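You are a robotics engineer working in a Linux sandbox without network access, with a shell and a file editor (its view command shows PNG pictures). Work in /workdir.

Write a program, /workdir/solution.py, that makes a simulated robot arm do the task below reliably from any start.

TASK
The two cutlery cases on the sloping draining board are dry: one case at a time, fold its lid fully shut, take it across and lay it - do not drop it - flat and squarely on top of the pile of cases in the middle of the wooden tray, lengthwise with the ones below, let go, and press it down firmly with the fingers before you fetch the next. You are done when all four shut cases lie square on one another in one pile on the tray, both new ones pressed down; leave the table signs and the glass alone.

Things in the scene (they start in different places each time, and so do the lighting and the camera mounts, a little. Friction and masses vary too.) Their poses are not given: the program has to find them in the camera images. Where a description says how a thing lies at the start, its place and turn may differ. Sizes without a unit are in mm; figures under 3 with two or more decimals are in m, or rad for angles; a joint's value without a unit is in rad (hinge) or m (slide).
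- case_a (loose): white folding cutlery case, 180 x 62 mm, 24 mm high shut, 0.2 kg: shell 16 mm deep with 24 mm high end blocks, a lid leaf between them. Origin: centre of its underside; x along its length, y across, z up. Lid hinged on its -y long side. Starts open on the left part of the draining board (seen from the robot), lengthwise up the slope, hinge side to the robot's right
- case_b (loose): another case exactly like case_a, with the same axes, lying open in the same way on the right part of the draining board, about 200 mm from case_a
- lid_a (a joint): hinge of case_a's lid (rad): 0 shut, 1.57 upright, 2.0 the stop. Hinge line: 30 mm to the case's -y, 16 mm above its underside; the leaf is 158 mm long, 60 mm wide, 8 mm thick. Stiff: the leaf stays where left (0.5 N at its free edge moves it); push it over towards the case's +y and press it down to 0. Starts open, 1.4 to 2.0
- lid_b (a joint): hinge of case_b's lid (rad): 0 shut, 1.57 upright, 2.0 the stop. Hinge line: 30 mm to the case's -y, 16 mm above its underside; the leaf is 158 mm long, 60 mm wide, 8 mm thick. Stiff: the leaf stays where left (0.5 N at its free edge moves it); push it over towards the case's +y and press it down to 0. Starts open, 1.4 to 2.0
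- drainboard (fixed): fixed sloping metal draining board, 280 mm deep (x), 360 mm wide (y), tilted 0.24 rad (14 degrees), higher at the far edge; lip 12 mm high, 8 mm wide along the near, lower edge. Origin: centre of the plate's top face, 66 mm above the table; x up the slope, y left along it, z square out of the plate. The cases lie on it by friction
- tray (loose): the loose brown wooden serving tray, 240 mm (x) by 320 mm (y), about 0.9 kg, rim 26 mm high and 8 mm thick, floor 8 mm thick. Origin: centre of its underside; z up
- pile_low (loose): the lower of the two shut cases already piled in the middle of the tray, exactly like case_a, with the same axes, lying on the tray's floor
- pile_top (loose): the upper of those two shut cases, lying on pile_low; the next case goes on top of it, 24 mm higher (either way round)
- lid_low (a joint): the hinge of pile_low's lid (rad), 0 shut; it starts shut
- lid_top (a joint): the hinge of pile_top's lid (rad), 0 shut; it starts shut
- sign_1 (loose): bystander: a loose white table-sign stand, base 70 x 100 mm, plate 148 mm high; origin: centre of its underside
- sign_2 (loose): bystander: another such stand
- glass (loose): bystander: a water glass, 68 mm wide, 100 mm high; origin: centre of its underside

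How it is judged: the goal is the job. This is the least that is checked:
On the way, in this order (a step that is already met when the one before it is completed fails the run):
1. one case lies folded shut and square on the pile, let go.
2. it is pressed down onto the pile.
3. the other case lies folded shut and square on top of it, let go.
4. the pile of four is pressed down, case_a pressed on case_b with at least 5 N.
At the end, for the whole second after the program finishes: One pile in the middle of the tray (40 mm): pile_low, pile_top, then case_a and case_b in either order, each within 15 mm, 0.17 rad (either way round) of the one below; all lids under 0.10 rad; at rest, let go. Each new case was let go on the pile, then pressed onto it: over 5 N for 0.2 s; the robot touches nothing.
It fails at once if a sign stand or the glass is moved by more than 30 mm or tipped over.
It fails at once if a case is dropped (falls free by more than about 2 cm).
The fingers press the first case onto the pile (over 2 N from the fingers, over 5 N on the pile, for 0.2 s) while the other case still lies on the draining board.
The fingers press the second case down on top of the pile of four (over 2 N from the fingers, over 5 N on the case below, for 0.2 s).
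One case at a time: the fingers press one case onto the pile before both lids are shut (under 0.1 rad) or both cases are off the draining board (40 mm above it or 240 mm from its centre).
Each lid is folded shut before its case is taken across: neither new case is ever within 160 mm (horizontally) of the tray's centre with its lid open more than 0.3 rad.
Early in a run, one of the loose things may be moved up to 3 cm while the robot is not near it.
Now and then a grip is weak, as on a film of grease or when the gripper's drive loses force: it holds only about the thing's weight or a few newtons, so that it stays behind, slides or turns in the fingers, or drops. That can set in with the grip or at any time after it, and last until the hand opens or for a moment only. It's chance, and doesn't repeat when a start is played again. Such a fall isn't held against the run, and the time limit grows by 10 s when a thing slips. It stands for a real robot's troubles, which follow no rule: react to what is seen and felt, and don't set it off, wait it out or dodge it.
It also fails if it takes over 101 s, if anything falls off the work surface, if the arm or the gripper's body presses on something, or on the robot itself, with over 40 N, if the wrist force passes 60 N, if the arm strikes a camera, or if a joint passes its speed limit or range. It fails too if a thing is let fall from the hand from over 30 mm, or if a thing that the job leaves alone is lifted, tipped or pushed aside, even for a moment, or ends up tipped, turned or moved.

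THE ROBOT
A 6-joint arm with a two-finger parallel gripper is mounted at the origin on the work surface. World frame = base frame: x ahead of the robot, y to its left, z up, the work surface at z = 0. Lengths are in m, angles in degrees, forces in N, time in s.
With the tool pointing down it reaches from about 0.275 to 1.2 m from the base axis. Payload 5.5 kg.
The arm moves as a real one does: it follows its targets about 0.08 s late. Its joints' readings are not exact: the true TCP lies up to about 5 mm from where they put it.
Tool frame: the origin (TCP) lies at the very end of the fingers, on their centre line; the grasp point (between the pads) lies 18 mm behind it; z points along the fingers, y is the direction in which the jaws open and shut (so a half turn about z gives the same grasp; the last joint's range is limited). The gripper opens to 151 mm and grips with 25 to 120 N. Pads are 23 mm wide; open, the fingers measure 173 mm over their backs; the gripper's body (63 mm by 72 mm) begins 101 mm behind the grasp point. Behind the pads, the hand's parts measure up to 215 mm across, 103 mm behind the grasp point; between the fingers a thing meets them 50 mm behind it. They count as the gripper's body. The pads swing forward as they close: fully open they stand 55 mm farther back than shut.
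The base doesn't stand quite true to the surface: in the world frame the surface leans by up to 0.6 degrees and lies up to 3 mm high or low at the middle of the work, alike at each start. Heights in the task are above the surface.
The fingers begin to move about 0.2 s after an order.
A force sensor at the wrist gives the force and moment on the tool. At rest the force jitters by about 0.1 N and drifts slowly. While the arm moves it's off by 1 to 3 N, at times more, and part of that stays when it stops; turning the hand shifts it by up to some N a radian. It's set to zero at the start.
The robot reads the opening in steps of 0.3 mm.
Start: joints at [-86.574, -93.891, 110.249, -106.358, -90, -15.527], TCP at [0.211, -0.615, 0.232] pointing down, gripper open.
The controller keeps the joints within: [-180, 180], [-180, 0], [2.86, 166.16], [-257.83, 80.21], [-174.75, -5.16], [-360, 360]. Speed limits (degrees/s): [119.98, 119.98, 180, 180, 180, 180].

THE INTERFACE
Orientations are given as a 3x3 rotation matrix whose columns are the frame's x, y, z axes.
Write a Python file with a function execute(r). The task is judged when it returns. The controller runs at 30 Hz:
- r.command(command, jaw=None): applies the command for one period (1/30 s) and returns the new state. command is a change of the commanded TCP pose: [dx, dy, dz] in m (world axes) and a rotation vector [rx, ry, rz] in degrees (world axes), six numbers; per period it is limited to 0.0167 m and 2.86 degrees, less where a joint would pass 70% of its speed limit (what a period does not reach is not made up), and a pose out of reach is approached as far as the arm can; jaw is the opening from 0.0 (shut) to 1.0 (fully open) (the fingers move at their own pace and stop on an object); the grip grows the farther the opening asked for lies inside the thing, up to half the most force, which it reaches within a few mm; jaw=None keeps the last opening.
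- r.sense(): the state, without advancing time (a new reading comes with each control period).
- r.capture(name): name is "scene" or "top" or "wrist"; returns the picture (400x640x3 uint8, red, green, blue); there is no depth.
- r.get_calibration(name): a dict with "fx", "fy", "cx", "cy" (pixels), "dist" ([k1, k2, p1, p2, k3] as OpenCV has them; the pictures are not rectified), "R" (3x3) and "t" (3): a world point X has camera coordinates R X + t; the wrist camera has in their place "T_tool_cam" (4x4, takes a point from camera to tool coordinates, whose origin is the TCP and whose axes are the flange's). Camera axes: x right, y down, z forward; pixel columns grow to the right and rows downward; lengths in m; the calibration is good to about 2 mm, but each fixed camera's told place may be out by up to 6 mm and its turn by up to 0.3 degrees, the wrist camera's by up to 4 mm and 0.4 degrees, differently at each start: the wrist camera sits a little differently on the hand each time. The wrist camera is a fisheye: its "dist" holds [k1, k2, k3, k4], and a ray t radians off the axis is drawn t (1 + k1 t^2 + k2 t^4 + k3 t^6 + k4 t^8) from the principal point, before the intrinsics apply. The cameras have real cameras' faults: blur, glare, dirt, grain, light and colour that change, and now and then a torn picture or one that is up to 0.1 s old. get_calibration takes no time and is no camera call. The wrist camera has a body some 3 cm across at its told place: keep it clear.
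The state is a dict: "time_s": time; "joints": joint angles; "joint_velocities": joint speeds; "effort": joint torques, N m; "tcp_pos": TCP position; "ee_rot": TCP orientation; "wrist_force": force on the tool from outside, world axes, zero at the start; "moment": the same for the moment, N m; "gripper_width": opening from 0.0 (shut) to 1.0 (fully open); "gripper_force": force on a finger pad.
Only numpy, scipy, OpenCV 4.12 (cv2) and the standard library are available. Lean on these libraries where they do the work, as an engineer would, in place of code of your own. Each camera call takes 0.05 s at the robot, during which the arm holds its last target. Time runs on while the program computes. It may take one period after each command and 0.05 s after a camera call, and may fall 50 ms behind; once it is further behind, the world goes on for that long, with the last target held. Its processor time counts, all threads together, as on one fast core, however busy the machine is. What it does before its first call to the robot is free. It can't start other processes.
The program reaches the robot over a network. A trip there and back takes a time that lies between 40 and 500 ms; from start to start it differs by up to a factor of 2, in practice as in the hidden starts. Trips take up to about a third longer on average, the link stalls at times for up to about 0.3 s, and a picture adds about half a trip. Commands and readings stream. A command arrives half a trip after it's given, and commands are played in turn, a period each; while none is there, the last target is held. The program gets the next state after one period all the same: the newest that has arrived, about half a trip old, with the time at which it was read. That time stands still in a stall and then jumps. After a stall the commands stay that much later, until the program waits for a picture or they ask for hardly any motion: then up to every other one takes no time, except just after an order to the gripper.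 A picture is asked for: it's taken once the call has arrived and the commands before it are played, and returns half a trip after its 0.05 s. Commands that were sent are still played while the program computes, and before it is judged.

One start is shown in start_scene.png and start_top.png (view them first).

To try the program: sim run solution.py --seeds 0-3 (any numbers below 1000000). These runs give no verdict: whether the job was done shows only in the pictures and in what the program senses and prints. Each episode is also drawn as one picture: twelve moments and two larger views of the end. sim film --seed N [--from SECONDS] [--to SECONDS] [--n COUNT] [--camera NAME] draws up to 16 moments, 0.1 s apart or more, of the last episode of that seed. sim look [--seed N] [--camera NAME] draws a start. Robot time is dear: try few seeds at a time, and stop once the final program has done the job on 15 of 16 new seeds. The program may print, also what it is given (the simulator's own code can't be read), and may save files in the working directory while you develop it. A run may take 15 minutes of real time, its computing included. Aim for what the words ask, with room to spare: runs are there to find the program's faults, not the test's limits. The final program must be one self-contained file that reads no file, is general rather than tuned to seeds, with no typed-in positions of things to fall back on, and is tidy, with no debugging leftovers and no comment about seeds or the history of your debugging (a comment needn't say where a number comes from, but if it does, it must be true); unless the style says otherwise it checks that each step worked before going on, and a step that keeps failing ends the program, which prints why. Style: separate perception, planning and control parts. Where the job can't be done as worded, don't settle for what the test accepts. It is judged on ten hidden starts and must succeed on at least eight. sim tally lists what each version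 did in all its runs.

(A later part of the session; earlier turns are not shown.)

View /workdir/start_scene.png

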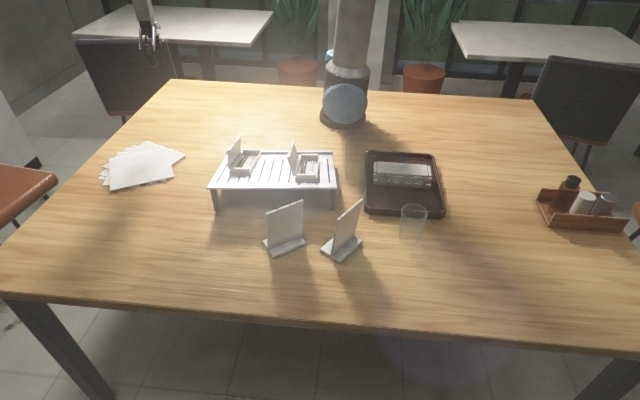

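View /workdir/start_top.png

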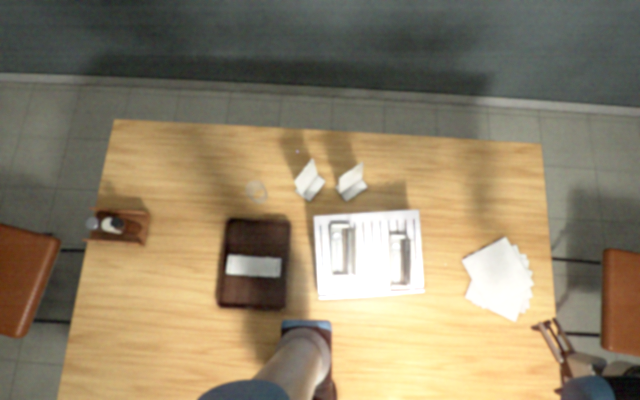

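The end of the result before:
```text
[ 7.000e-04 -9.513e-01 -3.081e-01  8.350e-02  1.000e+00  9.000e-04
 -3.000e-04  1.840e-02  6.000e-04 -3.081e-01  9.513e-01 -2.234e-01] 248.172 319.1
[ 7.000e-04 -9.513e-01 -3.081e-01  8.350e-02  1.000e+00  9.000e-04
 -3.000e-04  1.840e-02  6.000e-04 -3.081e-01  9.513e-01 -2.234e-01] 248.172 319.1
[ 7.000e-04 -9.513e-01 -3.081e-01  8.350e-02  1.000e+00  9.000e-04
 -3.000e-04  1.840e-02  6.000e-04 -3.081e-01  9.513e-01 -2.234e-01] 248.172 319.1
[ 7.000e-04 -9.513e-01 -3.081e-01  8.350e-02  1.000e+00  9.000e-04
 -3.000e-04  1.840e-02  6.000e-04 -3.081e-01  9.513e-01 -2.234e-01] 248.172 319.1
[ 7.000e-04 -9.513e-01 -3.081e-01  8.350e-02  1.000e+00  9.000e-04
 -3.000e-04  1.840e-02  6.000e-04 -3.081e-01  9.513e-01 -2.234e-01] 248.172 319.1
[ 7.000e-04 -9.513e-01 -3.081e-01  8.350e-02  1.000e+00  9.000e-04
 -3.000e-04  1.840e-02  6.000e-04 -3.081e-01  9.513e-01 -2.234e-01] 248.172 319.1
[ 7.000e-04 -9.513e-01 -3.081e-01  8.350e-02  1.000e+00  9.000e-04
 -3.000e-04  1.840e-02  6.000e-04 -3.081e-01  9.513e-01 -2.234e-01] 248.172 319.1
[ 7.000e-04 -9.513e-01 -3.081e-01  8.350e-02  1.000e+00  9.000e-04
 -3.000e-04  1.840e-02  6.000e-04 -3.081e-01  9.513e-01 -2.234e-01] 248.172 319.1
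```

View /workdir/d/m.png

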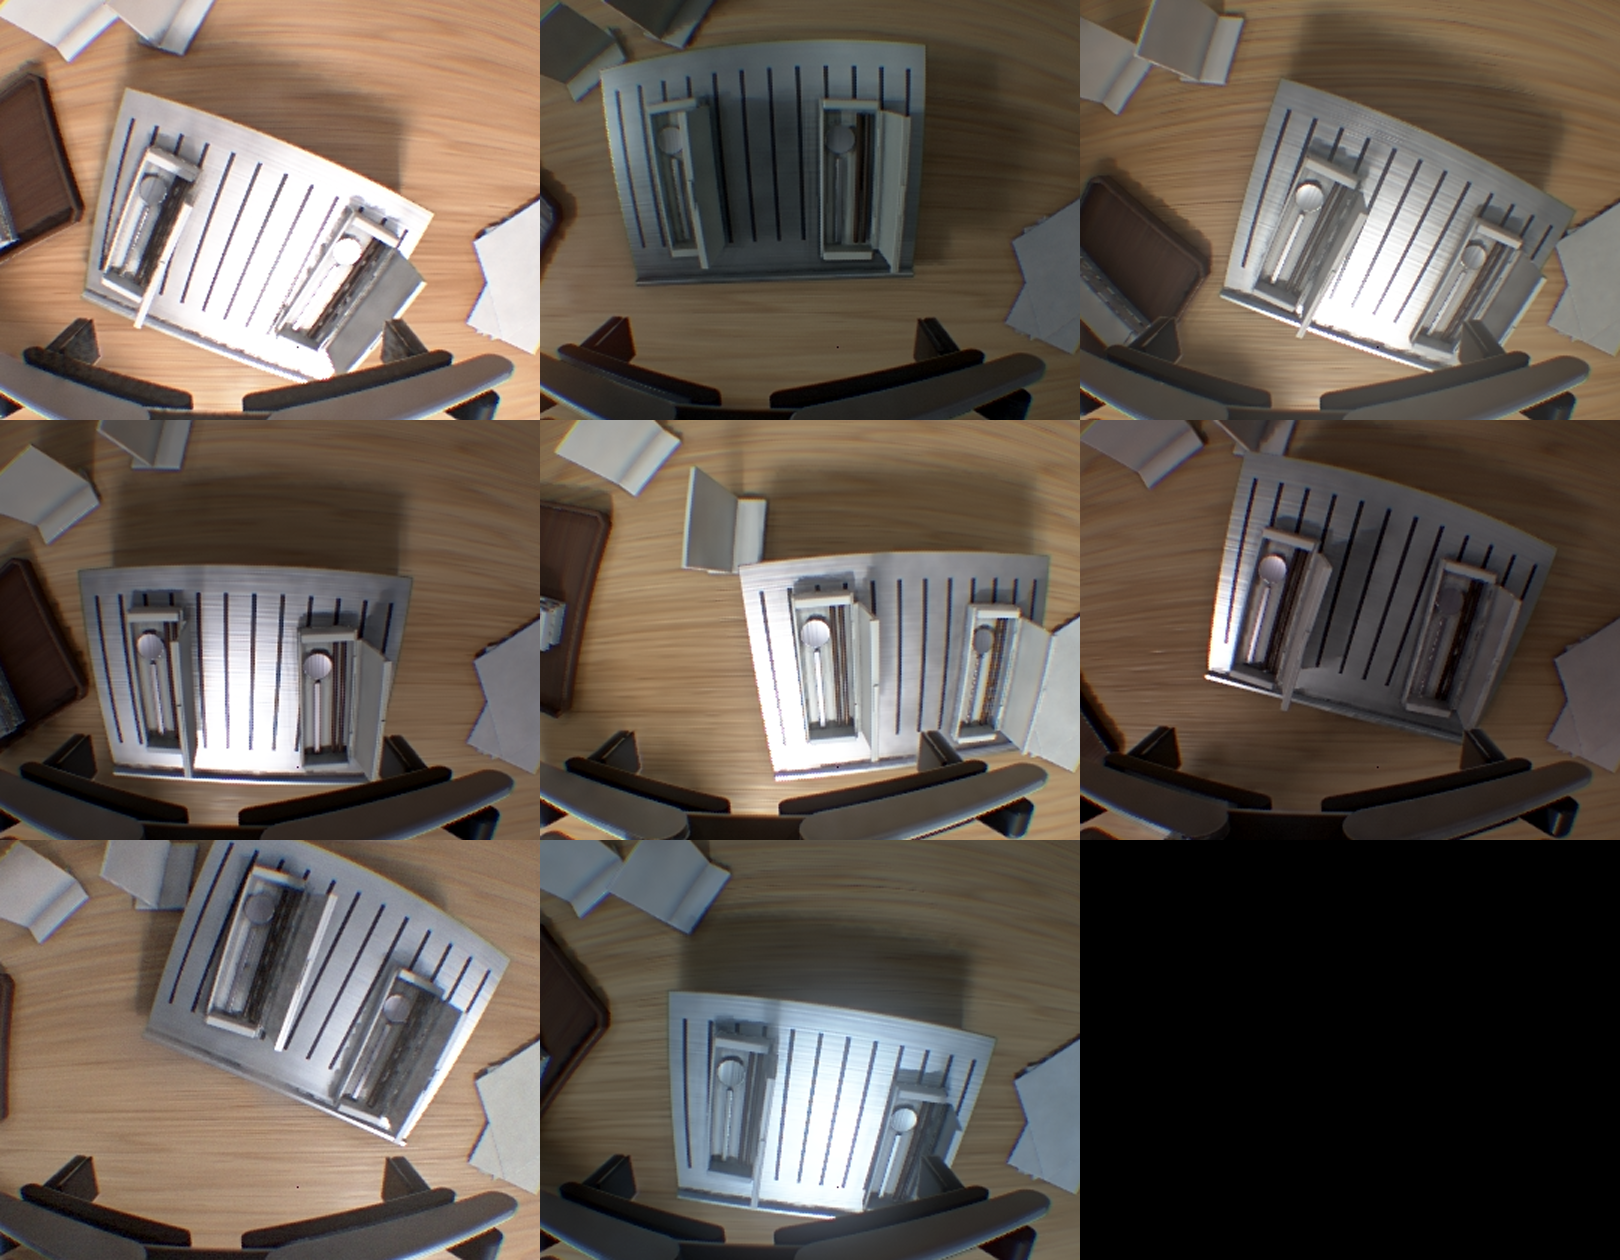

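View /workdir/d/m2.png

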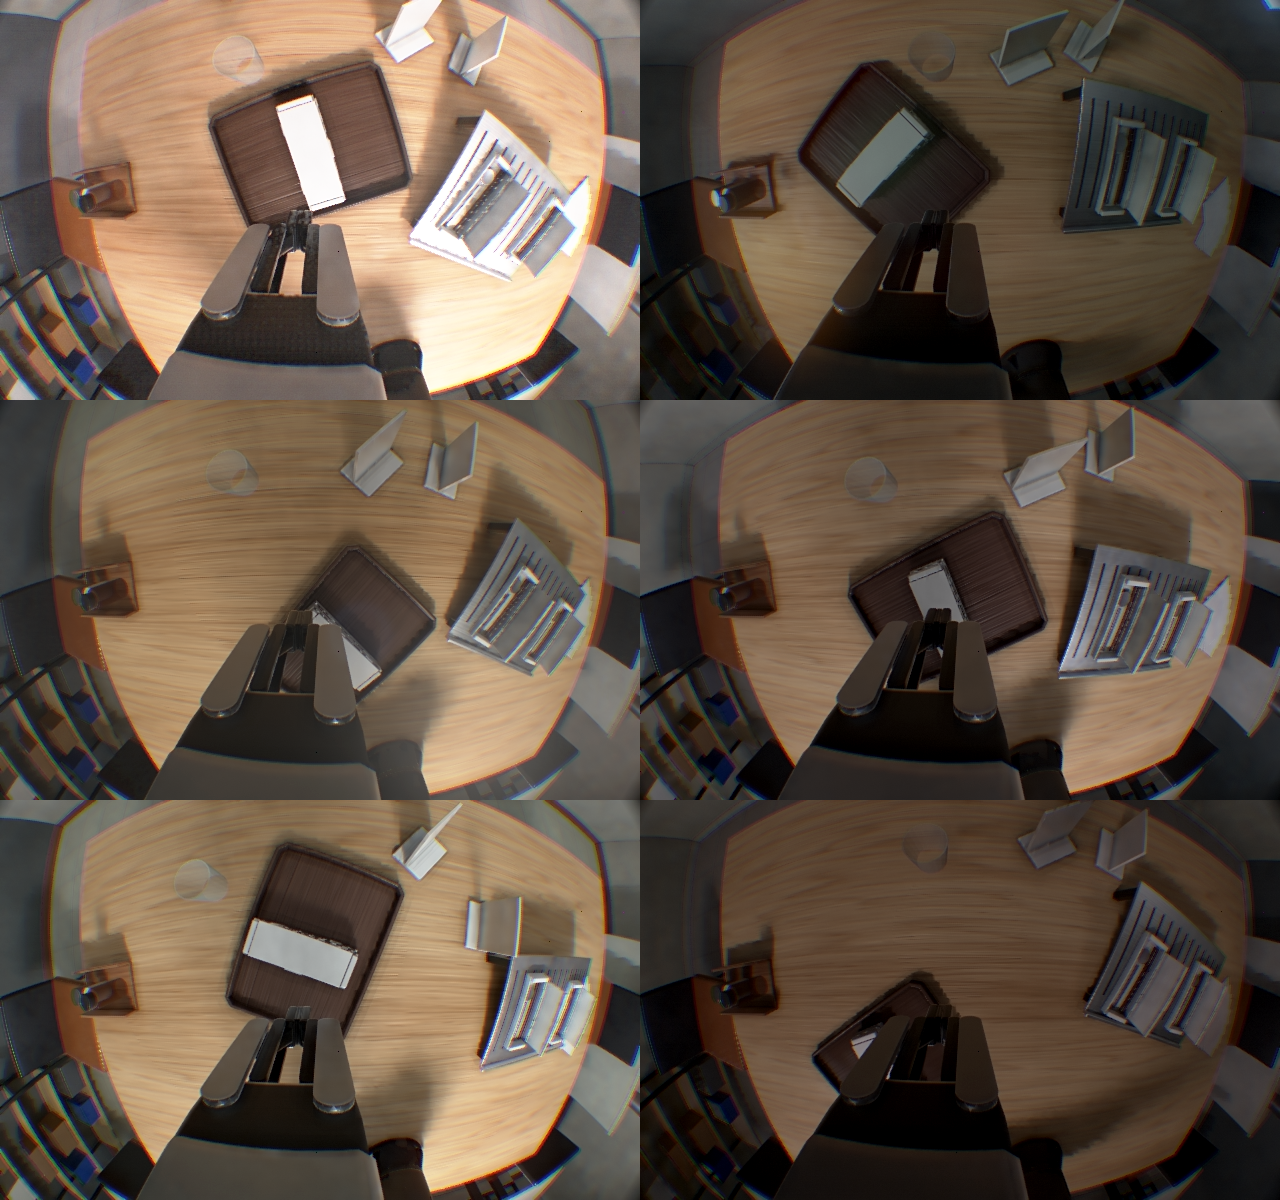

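```bash
cd /workdir; cat > per.py <<'E'
import cv2
import numpy as np
from scipy import ndimage, optimize
from scipy.spatial.transform import Rotation
cv2.setNumThreads(1)
BOARD_TILT=0.24; BOARD_HEIGHT=0.066

def pose(xyz=(0, 0, 0), rotvec=(0, 0, 0)):
    T = np.eye(4)
    T[:3, :3] = cv2.Rodrigues(np.array(rotvec, float))[0]
    T[:3, 3] = xyz
    return T
def apply(T, points):
    return np.asarray(points) @ T[:3, :3].T + T[:3, 3]
inv=np.linalg.inv

def edge_field(image, floor=0.02):
    gx = cv2.Sobel(image, cv2.CV_32F, 1, 0, scale=1/8)
    gy = cv2.Sobel(image, cv2.CV_32F, 0, 1, scale=1/8)
    ones=np.ones((1,3),np.float32)
    xx, yy, xy = (cv2.transform(a*b,ones) for a, b in ((gx, gx), (gy, gy), (gx, gy)))
    energy = xx + yy
    norm = np.sqrt(energy * (cv2.GaussianBlur(energy, (0, 0), 2.0) + floor**2)) + 1e-9
    return np.dstack([(xx - yy) / norm, 2 * xy / norm])

class View:
    def __init__(self, image, calib, tool=None):
        self.rgb=image
        self.calib = calib
        self.fisheye = "T_tool_cam" in calib
        if self.fisheye:
            self.from_world = inv(tool @ calib["T_tool_cam"])
        else:
            self.from_world = pose(calib["t"])
            self.from_world[:3, :3] = calib["R"]
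        self.centre = inv(self.from_world)[:3, 3]
        self.image = cv2.GaussianBlur(np.log(image.astype(np.float32) + 20), (0, 0), 0.6)
        self.field = edge_field(self.image)
    def project(self, points):
        c = self.calib
        p = apply(self.from_world, points)
        x,y,z=p[...,0],p[...,1],p[...,2]
        k=c['dist']
        if self.fisheye:
            r = np.hypot(x, y) + 1e-9
            t = np.arctan2(r, z); t2=t*t
            s = t*(1+t2*(k[0]+t2*(k[1]+t2*(k[2]+t2*k[3]))))/r
            x,y=x*s,y*s
        else:
            x,y=x/z,y/z; r2=x*x+y*y
            s=1+r2*(k[0]+r2*(k[1]+r2*k[4]))
            x,y=x*s+2*k[2]*x*y+k[3]*(r2+2*x*x), y*s+k[2]*(r2+2*y*y)+2*k[3]*x*y
        return np.stack([c['fx']*x+c['cx'],c['fy']*y+c['cy']],-1).astype(np.float32)
    def rectify(self, frame, xs, ys, z, image=None):
        X, Y = np.meshgrid(xs, ys)
        uv = self.project(apply(frame, np.dstack([X, Y, np.full_like(X, z)])))
        return cv2.remap(self.image if image is None else image, uv, None, cv2.INTER_LINEAR if image is None else cv2.INTER_CUBIC, borderMode=cv2.BORDER_CONSTANT)

def rectangle(x0,x1,y0,y1,z):
    c=np.array([[x0,y0,z],[x1,y0,z],[x1,y1,z],[x0,y1,z]])
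    return np.stack([c,np.roll(c,-1,0)],1)
def sample(segments, step):
    P,D=[],[]
    for a,b in segments:
        L=np.linalg.norm(b-a); n=max(1,round(L/step))
        P.append(a+np.outer((np.arange(n)+.5)/n,b-a)); D.append(np.tile((b-a)/L,(n,1)))
    return np.vstack(P),np.vstack(D)

def sweep(views, P, D, frame, half, yaws, cell, count=3, blur=1.0):
    flat=np.abs(D[:,2])<0.3; P,D=P[flat],D[flat]
    pad=int(np.hypot(P[:,0],P[:,1]).max()/cell)+2
    nx,ny=(int(h/cell) for h in half)
    xs=np.arange(-nx-pad,nx+pad+1)*cell; ys=np.arange(-ny-pad,ny+pad+1)*cell
    dz=2*cell
    levels,level=np.unique(np.round(P[:,2]/dz),return_inverse=True)
    layers=[cv2.split(cv2.GaussianBlur(sum(edge_field(v.rectify(frame,xs,ys,P[level==i,2].mean())) for v in views),(0,0),blur)) for i in range(len(levels))]
    S=np.zeros((len(yaws),2*ny+1,2*nx+1),np.float32)
    for s,yaw in zip(S,yaws):
        q=np.round(apply(pose(rotvec=(0,0,yaw)),P)/cell).astype(int)+pad
        a=2*(np.arctan2(D[:,1],D[:,0])+yaw)
        for (i,j,_),l,c,n in zip(q,level,np.cos(a),np.sin(a)):
            w=np.s_[j:j+2*ny+1,i:i+2*nx+1]
            s-=cv2.addWeighted(layers[l][0][w],c,layers[l][1][w],n,0)
    S/=len(P)*len(views)
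    out=[]
    for _ in range(count):
        k,j,i=np.unravel_index(S.argmax(),S.shape)
        out.append((float(S[k,j,i]),frame@pose(((i-nx)*cell,(j-ny)*cell,0),(0,0,yaws[k]))))
        S[max(k-2,0):k+3,max(j-3,0):j+4,max(i-3,0):i+4]=-1
    return out
TILT=pose((0,0,BOARD_HEIGHT),(0,-BOARD_TILT,0))
BOARD=np.vstack([rectangle(-.14,.14,-.18,.18,0)]+[np.array([[[-.1,y,0],[.1,y,0]]]) for y in (-.033,-.027,-.003,.003,.027,.033)])
TRAY=rectangle(-.12,.12,-.16,.16,.026)
def coarse(views):
    W=pose((.6,0,0))
    b=sweep(views,*sample(apply(TILT,BOARD),.025),W,(.3,.55),np.radians(np.arange(-60,61,4)),.006)
    t=sweep(views,*sample(TRAY,.025),W,(.3,.55),np.radians(np.arange(-90,90,4)),.006)
    p=sweep(views,*sample(rectangle(-.09,.09,-.031,.031,.056),.012),t[0][1],(.06,.06),np.radians(np.arange(-90,90,4)),.004)
    return b,t,p
def load(f):
    import pickle
    out=[]
    for n,c,im,s in pickle.load(open(f,'rb')):
        T=pose(s['tcp_pos']);T[:3,:3]=s['ee_rot']; v=View(im,c,T); v.tool=T; v.state=s; out.append(v)
    return out
def draw(v,items,k=2):
    im=cv2.resize(v.rgb[...,::-1],None,fx=k,fy=k,interpolation=cv2.INTER_CUBIC)
    for P in items:
        for u in v.project(P): cv2.circle(im,tuple(np.round((u+.5)*k-.5).astype(int).tolist()),1,(0,0,255),-1)
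    return im
E
cat > t1.py <<'E'
from per import *
import time
ims=[]
for i in range(8):
    V=load('d/a%d.pkl'%i); t0=time.time(); b,t,p=coarse(V[:2])
    print(i,round(time.time()-t0,2),[[(round(s,2),T[:2,3].round(2).tolist()) for s,T in x] for x in (b,t,p)])
    it=[apply(b[0][1]@TILT,sample(BOARD,.01)[0]),apply(t[0][1],sample(TRAY,.01)[0]),apply(p[0][1],sample(rectangle(-.09,.09,-.031,.031,.056),.01)[0])]
    ims.append(np.hstack([draw(V[2],it,1)[:300,120:520],draw(V[3],it,1)[:300,120:520]]))
cv2.imwrite('d/m.png',np.vstack([np.hstack(ims[i:i+2]) for i in range(0,8,2)]))
E
python3 t1.py
```

View /workdir/d/m.png

```text
0 0.2 [[(0.53, [0.47, -0.18]), (0.42, [0.49, -0.14]), (0.41, [0.53, -0.04])], [(0.7, [0.59, 0.22]), (0.55, [0.56, 0.22]), (0.52, [0.61, 0.23])], [(0.76, [0.57, 0.22]), (0.69, [0.58, 0.22]), (0.66, [0.55, 0.21])]]
1 0.2 [[(0.59, [0.57, -0.16]), (0.53, [0.57, -0.18]), (0.51, [0.56, -0.02])], [(0.71, [0.56, 0.34]), (0.53, [0.58, -0.11]), (0.49, [0.59, -0.23])], [(0.86, [0.56, 0.34]), (0.79, [0.57, 0.33]), (0.64, [0.55, 0.36])]]
2 0.2 [[(0.65, [0.48, -0.26]), (0.55, [0.49, -0.24]), (0.51, [0.47, -0.29])], [(0.83, [0.41, 0.16]), (0.56, [0.43, 0.15]), (0.52, [0.41, 0.19])], [(0.87, [0.4, 0.18]), (0.71, [0.39, 0.17]), (0.67, [0.41, 0.19])]]
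3 0.2 [[(0.69, [0.46, -0.19]), (0.56, [0.46, -0.21]), (0.54, [0.46, -0.16])], [(0.8, [0.48, 0.22]), (0.52, [0.5, 0.23]), (0.48, [0.49, 0.2])], [(0.92, [0.46, 0.23]), (0.77, [0.45, 0.22]), (0.74, [0.48, 0.23])]]
4 0.2 [[(0.71, [0.47, -0.34]), (0.55, [0.47, -0.36]), (0.52, [0.44, -0.34])], [(0.84, [0.58, 0.22]), (0.71, [0.61, 0.21]), (0.58, [0.46, -0.29])], [(0.88, [0.56, 0.24]), (0.76, [0.56, 0.22]), (0.71, [0.57, 0.25])]]
5 0.2 [[(0.62, [0.54, -0.24]), (0.59, [0.53, -0.26]), (0.47, [0.53, -0.29])], [(0.86, [0.34, 0.35]), (0.71, [0.35, 0.32]), (0.52, [0.37, 0.35])], [(0.94, [0.34, 0.35]), (0.76, [0.32, 0.35]), (0.76, [0.35, 0.36])]]
6 0.2 [[(0.63, [0.59, -0.29]), (0.51, [0.65, -0.14]), (0.5, [0.67, -0.12])], [(0.79, [0.56, 0.34]), (0.6, [0.59, 0.33]), (0.55, [0.62, -0.23])], [(0.75, [0.58, 0.35]), (0.59, [0.56, 0.35]), (0.59, [0.59, 0.34])]]
7 0.2 [[(0.68, [0.43, -0.23]), (0.57, [0.43, -0.27]), (0.52, [0.43, -0.2])], [(0.81, [0.56, 0.25]), (0.48, [0.59, 0.24]), (0.48, [0.43, -0.17])], [(0.86, [0.55, 0.26]), (0.7, [0.54, 0.25]), (0.67, [0.57, 0.27])]]
```

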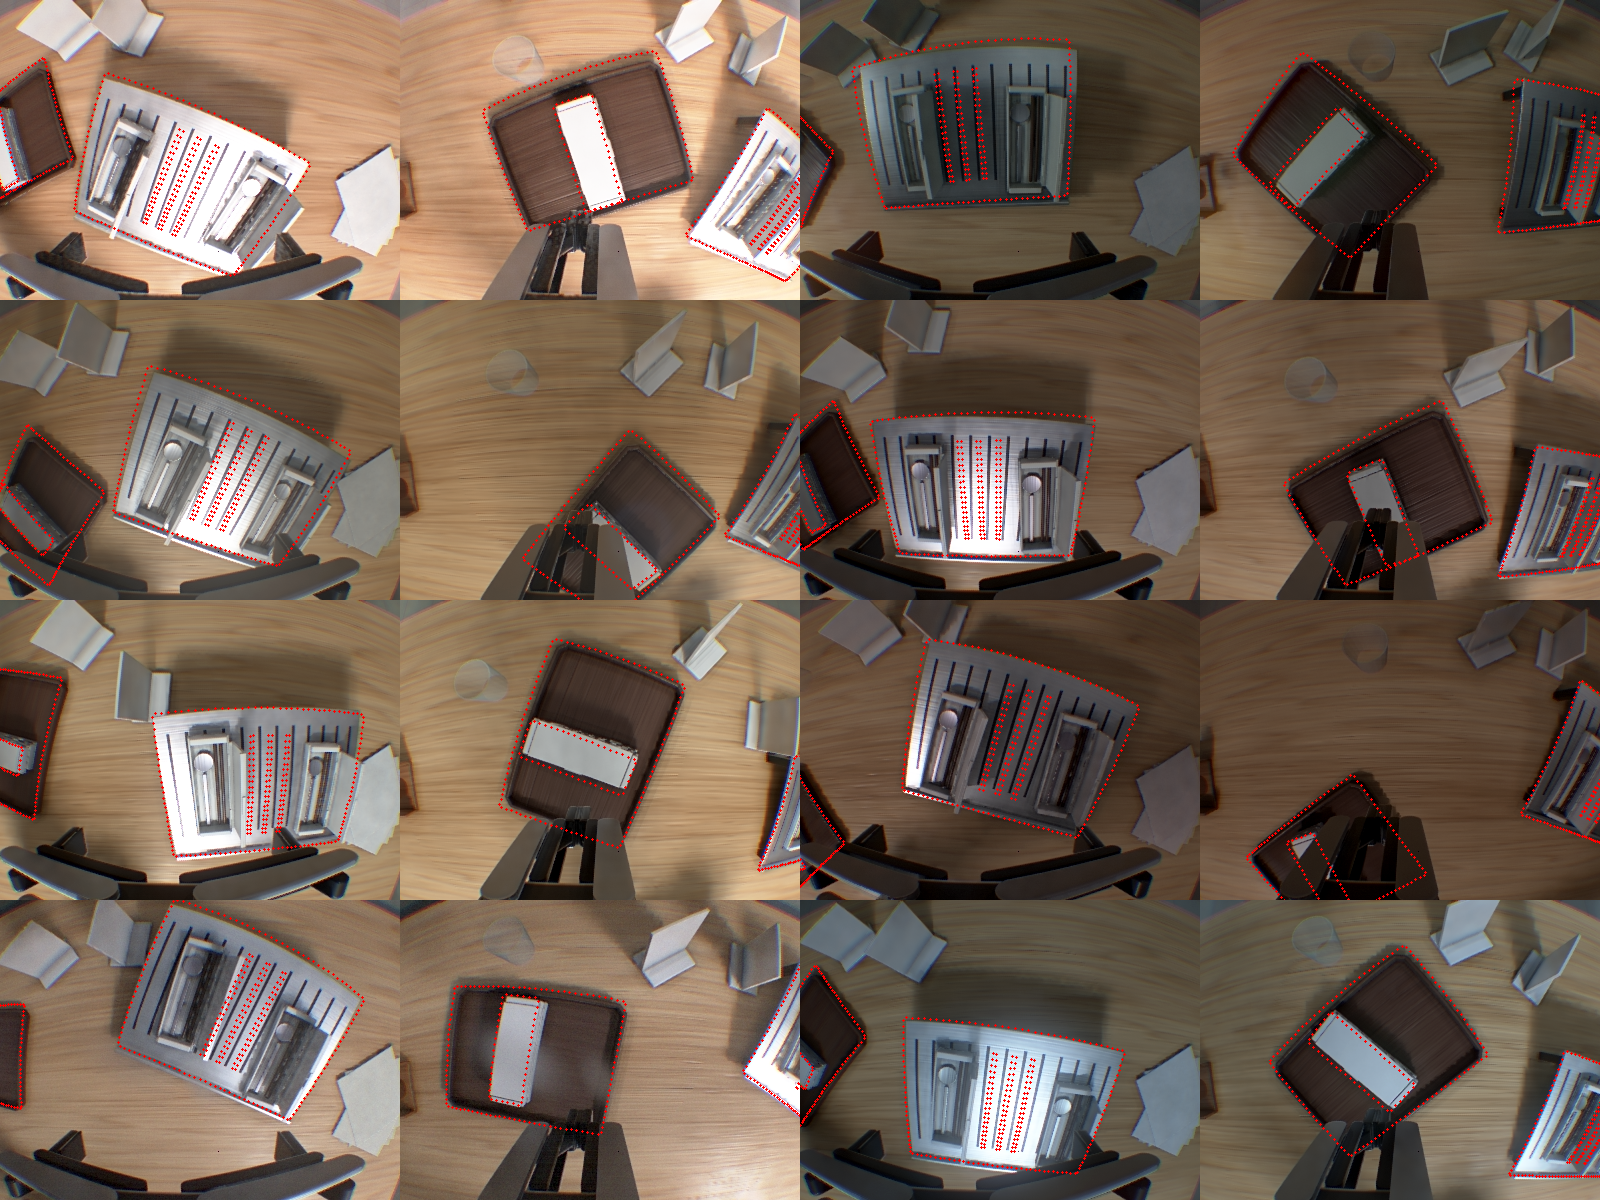

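```bash
cd /workdir; cat > pbase.py <<'E'
import pickle,time
DOWN=pose(rotvec=(np.pi,0,0))
class B:
    def __init__(s,r):
        np.set_printoptions(precision=4, suppress=True)
        s.r=r; st=r.sense(); s.T=pose(st['tcp_pos']); s.T[:3,:3]=st['ee_rot']; s.d=[]
    def go(s,G,T,jaw=None,wait=10):
        n=int(T*30); u=np.linspace(0,1,n+1); u=u**3*(10-15*u+6*u*u)
        dp=G[:3,3]-s.T[:3,3]; w=Rotation.from_matrix(G[:3,:3]@s.T[:3,:3].T).as_rotvec(degrees=True)
        for d in np.diff(u): s.r.command(np.r_[dp*d,w*d],jaw)
        s.T=G.copy()
        for i in range(wait): st=s.r.command(np.zeros(6))
    def cap(s,n):
        im=s.r.capture(n); c=s.r.get_calibration(n); s.d.append((n,c,im,s.r.sense())); return View(im,c,s.T)
    def save(s):
        name='d/p_%d.pkl'%(time.time()*1000%1e8); print(name); pickle.dump(s.d,open(name,'wb'))
E
cat per.py pbase.py - > probe2.py <<'E'
def execute(r):
    a=B(r); b,t,p=coarse([a.cap('scene'),a.cap('top')]); Bd=b[0][1]@TILT
    a.go(Bd@pose((-.08,0,.17))@DOWN,2.4); a.cap('wrist')
    a.go(Bd@pose((-.07,-.07,.10))@DOWN,1,0.); a.cap('wrist')
    a.go(Bd@pose((-.07,.13,.10))@DOWN,1); a.cap('wrist')
    a.go(Bd@pose((-.07,.13,.17))@DOWN,.5,wait=0)
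    a.go(p[0][1]@pose((-.02,0,.2))@DOWN,1.6,.7); a.cap('wrist')
    a.go(p[0][1]@pose((-.02,0,.09))@DOWN,.8); a.cap('wrist')
    a.save()
E
cat per.py pbase.py - > probe3.py <<'E'
def execute(r):
    a=B(r); T=a.T.copy(); T[:3,3]=.2,-.5,.02
    a.go(T,1.5)
    for j,z in ((0,.012),(.2,.012),(.41,.008),(.55,.003),(.7,-.005)):
        T[2,3]=.015; a.go(T,.3); a.go(T,1.4 if j==0 else .6,j); T[2,3]=z; a.go(T,.4); a.cap('wrist')
        f0=r.sense()['wrist_force'][2]; L=[]
        for i in range(150):
            s=r.command([0,0,-.0002,0,0,0]); a.T[2,3]-=.0002; L.append((s['tcp_pos'][2]*1e3,a.T[2,3]*1e3,s['wrist_force'][2]-f0))
            if L[-1][2]>3: break
        for i in range(10):
            s=r.command(np.zeros(6)); L.append((s['tcp_pos'][2]*1e3,a.T[2,3]*1e3,s['wrist_force'][2]-f0))
        print(j,s['gripper_width'],s['gripper_force']); print(np.array(L[-15:]).T.round(1).tolist())
    a.save()
E
sim run probe2.py --seeds 0-3 | grep -v drawn; sim run probe3.py --seeds 1
```

```text
seed 0: ran (12.02 s, 0.14 s of it while the program computed)
  peaks (forces smoothed over 0.04 s; joint_speed as a share of its limit): {'wrist_N': 2.6, 'joint_speed': 0.61}
  printed:
    d/p_16805659.pkl
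seed 1: ran (11.57 s, 0.12 s of it while the program computed)
  peaks (forces smoothed over 0.04 s; joint_speed as a share of its limit): {'wrist_N': 2.6, 'joint_speed': 0.69}
  printed:
    d/p_16805720.pkl
seed 2: ran (11.76 s, 0.13 s of it while the program computed)
  peaks (forces smoothed over 0.04 s; joint_speed as a share of its limit): {'wrist_N': 3.99, 'joint_speed': 0.46}
  printed:
    d/p_16805444.pkl
seed 3: ran (12.22 s, 0.14 s of it while the program computed)
  peaks (forces smoothed over 0.04 s; joint_speed as a share of its limit): {'wrist_N': 2.58, 'joint_speed': 0.64}
  printed:
    d/p_16805265.pkl
4 run
seed 1: ran (34.73 s)
  peaks (forces smoothed over 0.04 s; joint_speed as a share of its limit): {'wrist_N': 47.75, 'joint_speed': 0.17}
  printed:
    0 0.0 19.15421492914902
    [[-4.3, -4.5, -4.7, -4.8, -5.0, -5.1, -5.2, -5.2, -5.2, -5.2, -5.2, -5.2, -5.2, -5.2, -5.2], [-5.2, -5.4, -5.6, -5.8, -6.0, -6.0, -6.0, -6.0, -6.0, -6.0, -6.0, -6.0, -6.0, -6.0, -6.0], [0.2, 0.3, 0.4, 0.2, 6.5, 17.5, 28.4, 36.3, 40.4, 40.3, 39.7, 39.2, 38.9, 38.8, 38.8]]
    0.2 0.20094827586206898 20.735315569290833
    [[-5.8, -6.0, -6.3, -6.5, -6.6, -6.7, -6.7, -6.8, -6.8, -6.8, -6.8, -6.8, -6.8, -6.8, -6.8], [-6.8, -7.0, -7.2, -7.4, -7.6, -7.6, -7.6, -7.6, -7.6, -7.6, -7.6, -7.6, -7.6, -7.6, -7.6], [-0.1, 0.1, 0.1, 1.3, 13.7, 23.1, 30.9, 37.4, 43.5, 43.3, 42.7, 42.3, 41.7, 41.7, 41.5]]
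    0.41 0.41048408488063665 19.3823473345401
    [[-10.7, -10.8, -11.0, -11.3, -11.4, -11.5, -11.6, -11.6, -11.6, -11.6, -11.6, -11.6, -11.6, -11.6, -11.6], [-11.6, -11.8, -12.0, -12.2, -12.4, -12.4, -12.4, -12.4, -12.4, -12.4, -12.4, -12.4, -12.4, -12.4, -12.4], [-0.2, -0.2, -0.4, -0.2, 9.1, 19.4, 28.0, 36.1, 40.0, 40.6, 40.0, 39.2, 39.0, 38.8, 38.5]]
    0.55 0.5496021220159152 18.586056018866657
    [[-16.0, -16.3, -16.5, -16.6, -16.8, -16.9, -17.0, -17.1, -17.1, -17.1, -17.1, -17.1, -17.1, -17.1, -17.1], [-17.0, -17.2, -17.4, -17.6, -17.8, -17.8, -17.8, -17.8, -17.8, -17.8, -17.8, -17.8, -17.8, -17.8, -17.8], [-0.3, -0.2, -0.2, -0.4, 3.7, 15.0, 26.1, 34.5, 39.0, 39.4, 39.4, 39.4, 39.4, 37.3, 37.1]]
    0.7 0.7007427055702918 18.85280771231919
    [[-24.5, -24.7, -24.9, -25.1, -25.2, -25.4, -25.4, -25.5, -25.5, -25.5, -25.5, -25.5, -25.5, -25.5, -25.5], [-25.4, -25.6, -25.8, -26.0, -26.2, -26.2, -26.2, -26.2, -26.2, -26.2, -26.2, -26.2, -26.2, -26.2, -26.2], [0.5, 0.4, 0.4, 0.4, 4.6, 17.6, 24.7, 35.5, 39.4, 40.3, 39.5, 38.8, 38.2, 38.1, 38.2]]
    d/p_16850463.pkl
seed 1 drawn, picture: /workdir/pics/film_14_1.png
1 run
```

```bash
cd /workdir; mv d/p_16805659.pkl d/b0.pkl; mv d/p_16805720.pkl d/b1.pkl; mv d/p_16805444.pkl d/b2.pkl; mv d/p_16805265.pkl d/b3.pkl; cat > t2.py <<'E'
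from per import *
ims=[];i2=[]
for i in range(4):
    V=load('d/b%d.pkl'%i)
    ims.append(np.vstack([draw(V[k],[],3)[120:720,800:1200] for k in (3,4)]))
    i2.append(np.vstack([draw(V[k],[],2)[80:620,400:800] for k in (5,6)]))
cv2.imwrite('d/m.png',np.hstack(ims));cv2.imwrite('d/m2.png',np.hstack(i2))
E
python3 t2.py
```

View /workdir/d/m.png

View /workdir/d/m2.png

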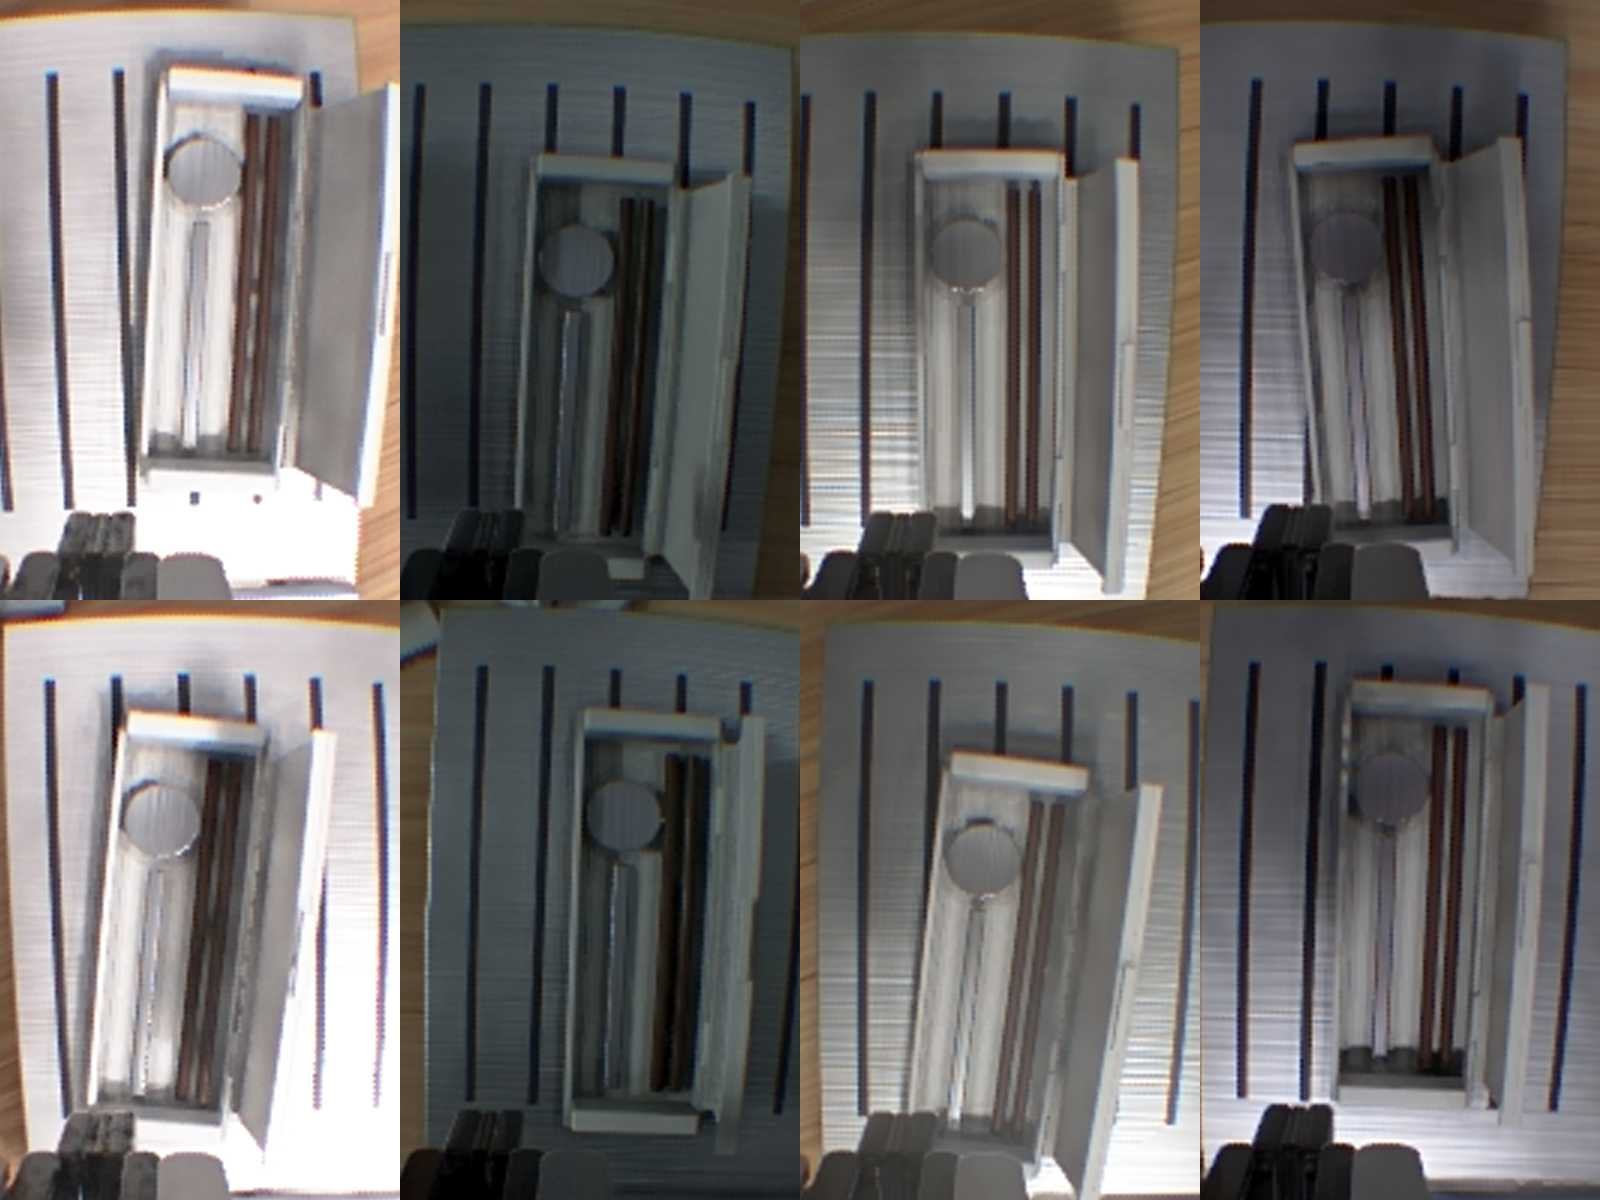

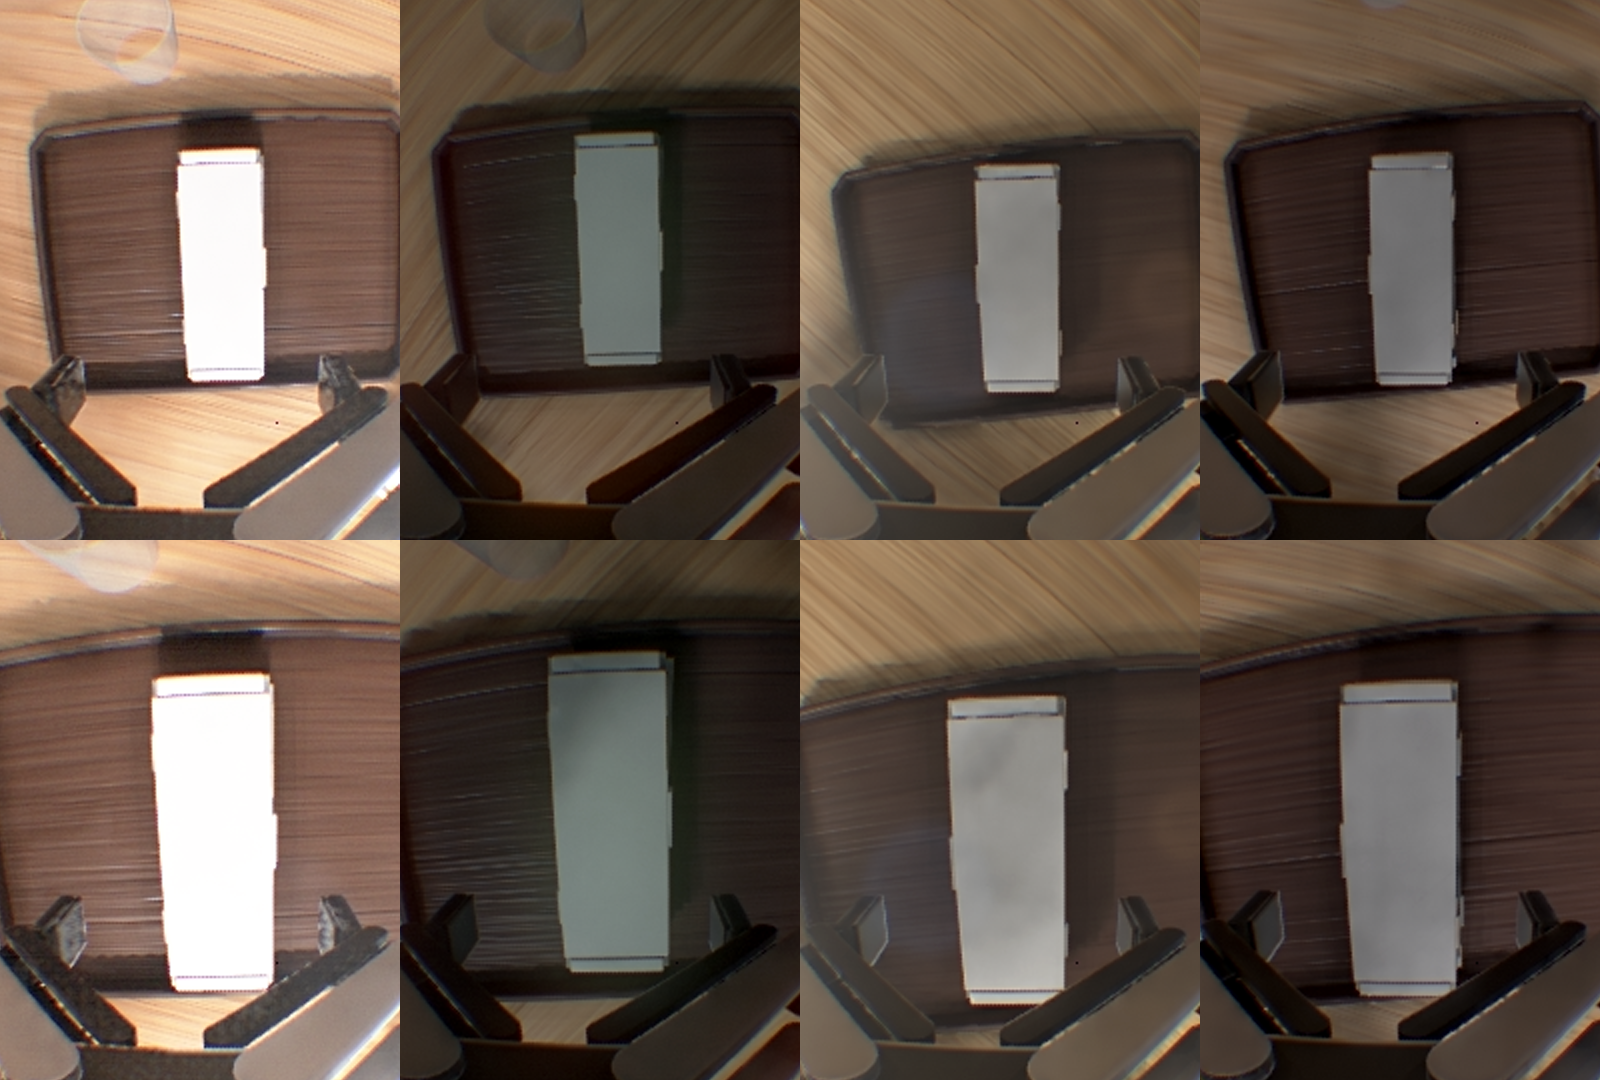

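```bash
cd /workdir; cat > per2.py <<'E'
from per import *
def box_edges(lo,hi):
    top,bot=(rectangle(lo[0],hi[0],lo[1],hi[1],z) for z in (hi[2],lo[2]))
    return np.vstack([top,bot,np.stack([top[:,0],bot[:,0]],1)])
def blocked(points,eye,frame,lo,hi):
    B=inv(frame); p=apply(B,points); d=apply(B,eye)-p+1e-12
    a,b=(np.array(lo)+2e-4-p)/d,(np.array(hi)-2e-4-p)/d
    return np.maximum(np.minimum(a,b).max(1),0)<np.minimum(np.maximum(a,b).min(1),1)
def fit(views,P,D,T,sig,ranges=(5,3,2,1.5)):
    x=np.zeros(6); sig=np.array(sig); G=lambda x:T@pose((x*sig)[:3],(x*sig)[3:])
    for R in ranges:
        obs=[];sc=[]
        for v in views:
            u=v.project(apply(G(x),P)); t=v.project(apply(G(x),P+.001*D))-u
            n=t[:,::-1]*[1,-1]/np.linalg.norm(t,axis=1)[:,None]
            o=np.arange(-R,R+.01,.25); q=(u[:,None]+o[:,None]*n[:,None]).astype(np.float32)
            f=cv2.remap(v.field,q,None,cv2.INTER_CUBIC)
            s=f[...,0]*(n[:,0]**2-n[:,1]**2)[:,None]+f[...,1]*(2*n[:,0]*n[:,1])[:,None]
            k=(s*np.exp(-.5*(o/R/1.2)**2)).argmax(1); i=np.arange(len(k))
            obs.append((v,q[i,k],n,np.clip(s[i,k],0,1))); sc.append(s[:,len(o)//2].mean())
        x=optimize.least_squares(lambda x:np.concatenate([w*((v.project(apply(G(x),P))-q)*n).sum(1) for v,q,n,w in obs]+[x]),x,loss='soft_l1',f_scale=.5,jac=None or '2-point',max_nfev=6).x
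    return G(x),np.mean(sc)
E
sed -i 's/,-1).astype(np.float32)$/,-1)/; s/uv, None, cv2.INTER_LINEAR if/uv.astype(np.float32), None, cv2.INTER_LINEAR if/' per.py
cat > t3.py <<'E'
from per2 import *
ims=[]
for i in (2,3):
    V=load('d/b%d.pkl'%i); b,t,p=coarse(V[:2]); T0=b[0][1]@TILT
    T,s=fit(V[2:3],*sample(BOARD,.01),T0,[.02,.02,.005,.01,.01,.1],(8,5,3,2,1.5)); print(s,(inv(T0)@T)[:3,3])
    ims.append(V[2].rectify(T,np.arange(-.16,.16,.0004),np.arange(.2,-.2,-.0004),0,V[2].rgb)[...,::-1])
    if i==2:
        P,D=sample(np.vstack([rectangle(.08,.09,-.031,.031,.024),rectangle(-.09,-.08,-.031,.031,.024),rectangle(-.08,.08,.028,.031,.016)]),.005)
        c=sweep(V[2:3]+V[4:5],P,D,T@pose((0,.1,0)),(.05,.04),np.radians(np.arange(-12,12.1,1.5)),.0015)
        C,s=fit([V[2],V[4]],P,D,c[0][1],[.02,.02,.001,.001,.001,.1],(2,1.5,1)); print(s,(inv(T)@C)[:3,3])
        cv2.imwrite('d/m2.png',np.vstack([V[4].rectify(C,np.arange(-.1,.1,.0002),np.arange(.04,-.04,-.0002),z,V[4].rgb)[...,::-1] for z in (.006,.016,.024)]))
cv2.imwrite('d/m.png',np.hstack(ims))
E
python3 t3.py
```

View /workdir/d/m.png

View /workdir/d/m2.png

```text
0.7313724483360461 [-0.00275461  0.00980584 -0.02029526]
0.8052515221789032 [-0.02417376  0.08955732  0.00243807]
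0.7285998498525665 [-0.00668777 -0.00577078 -0.00122182]
```

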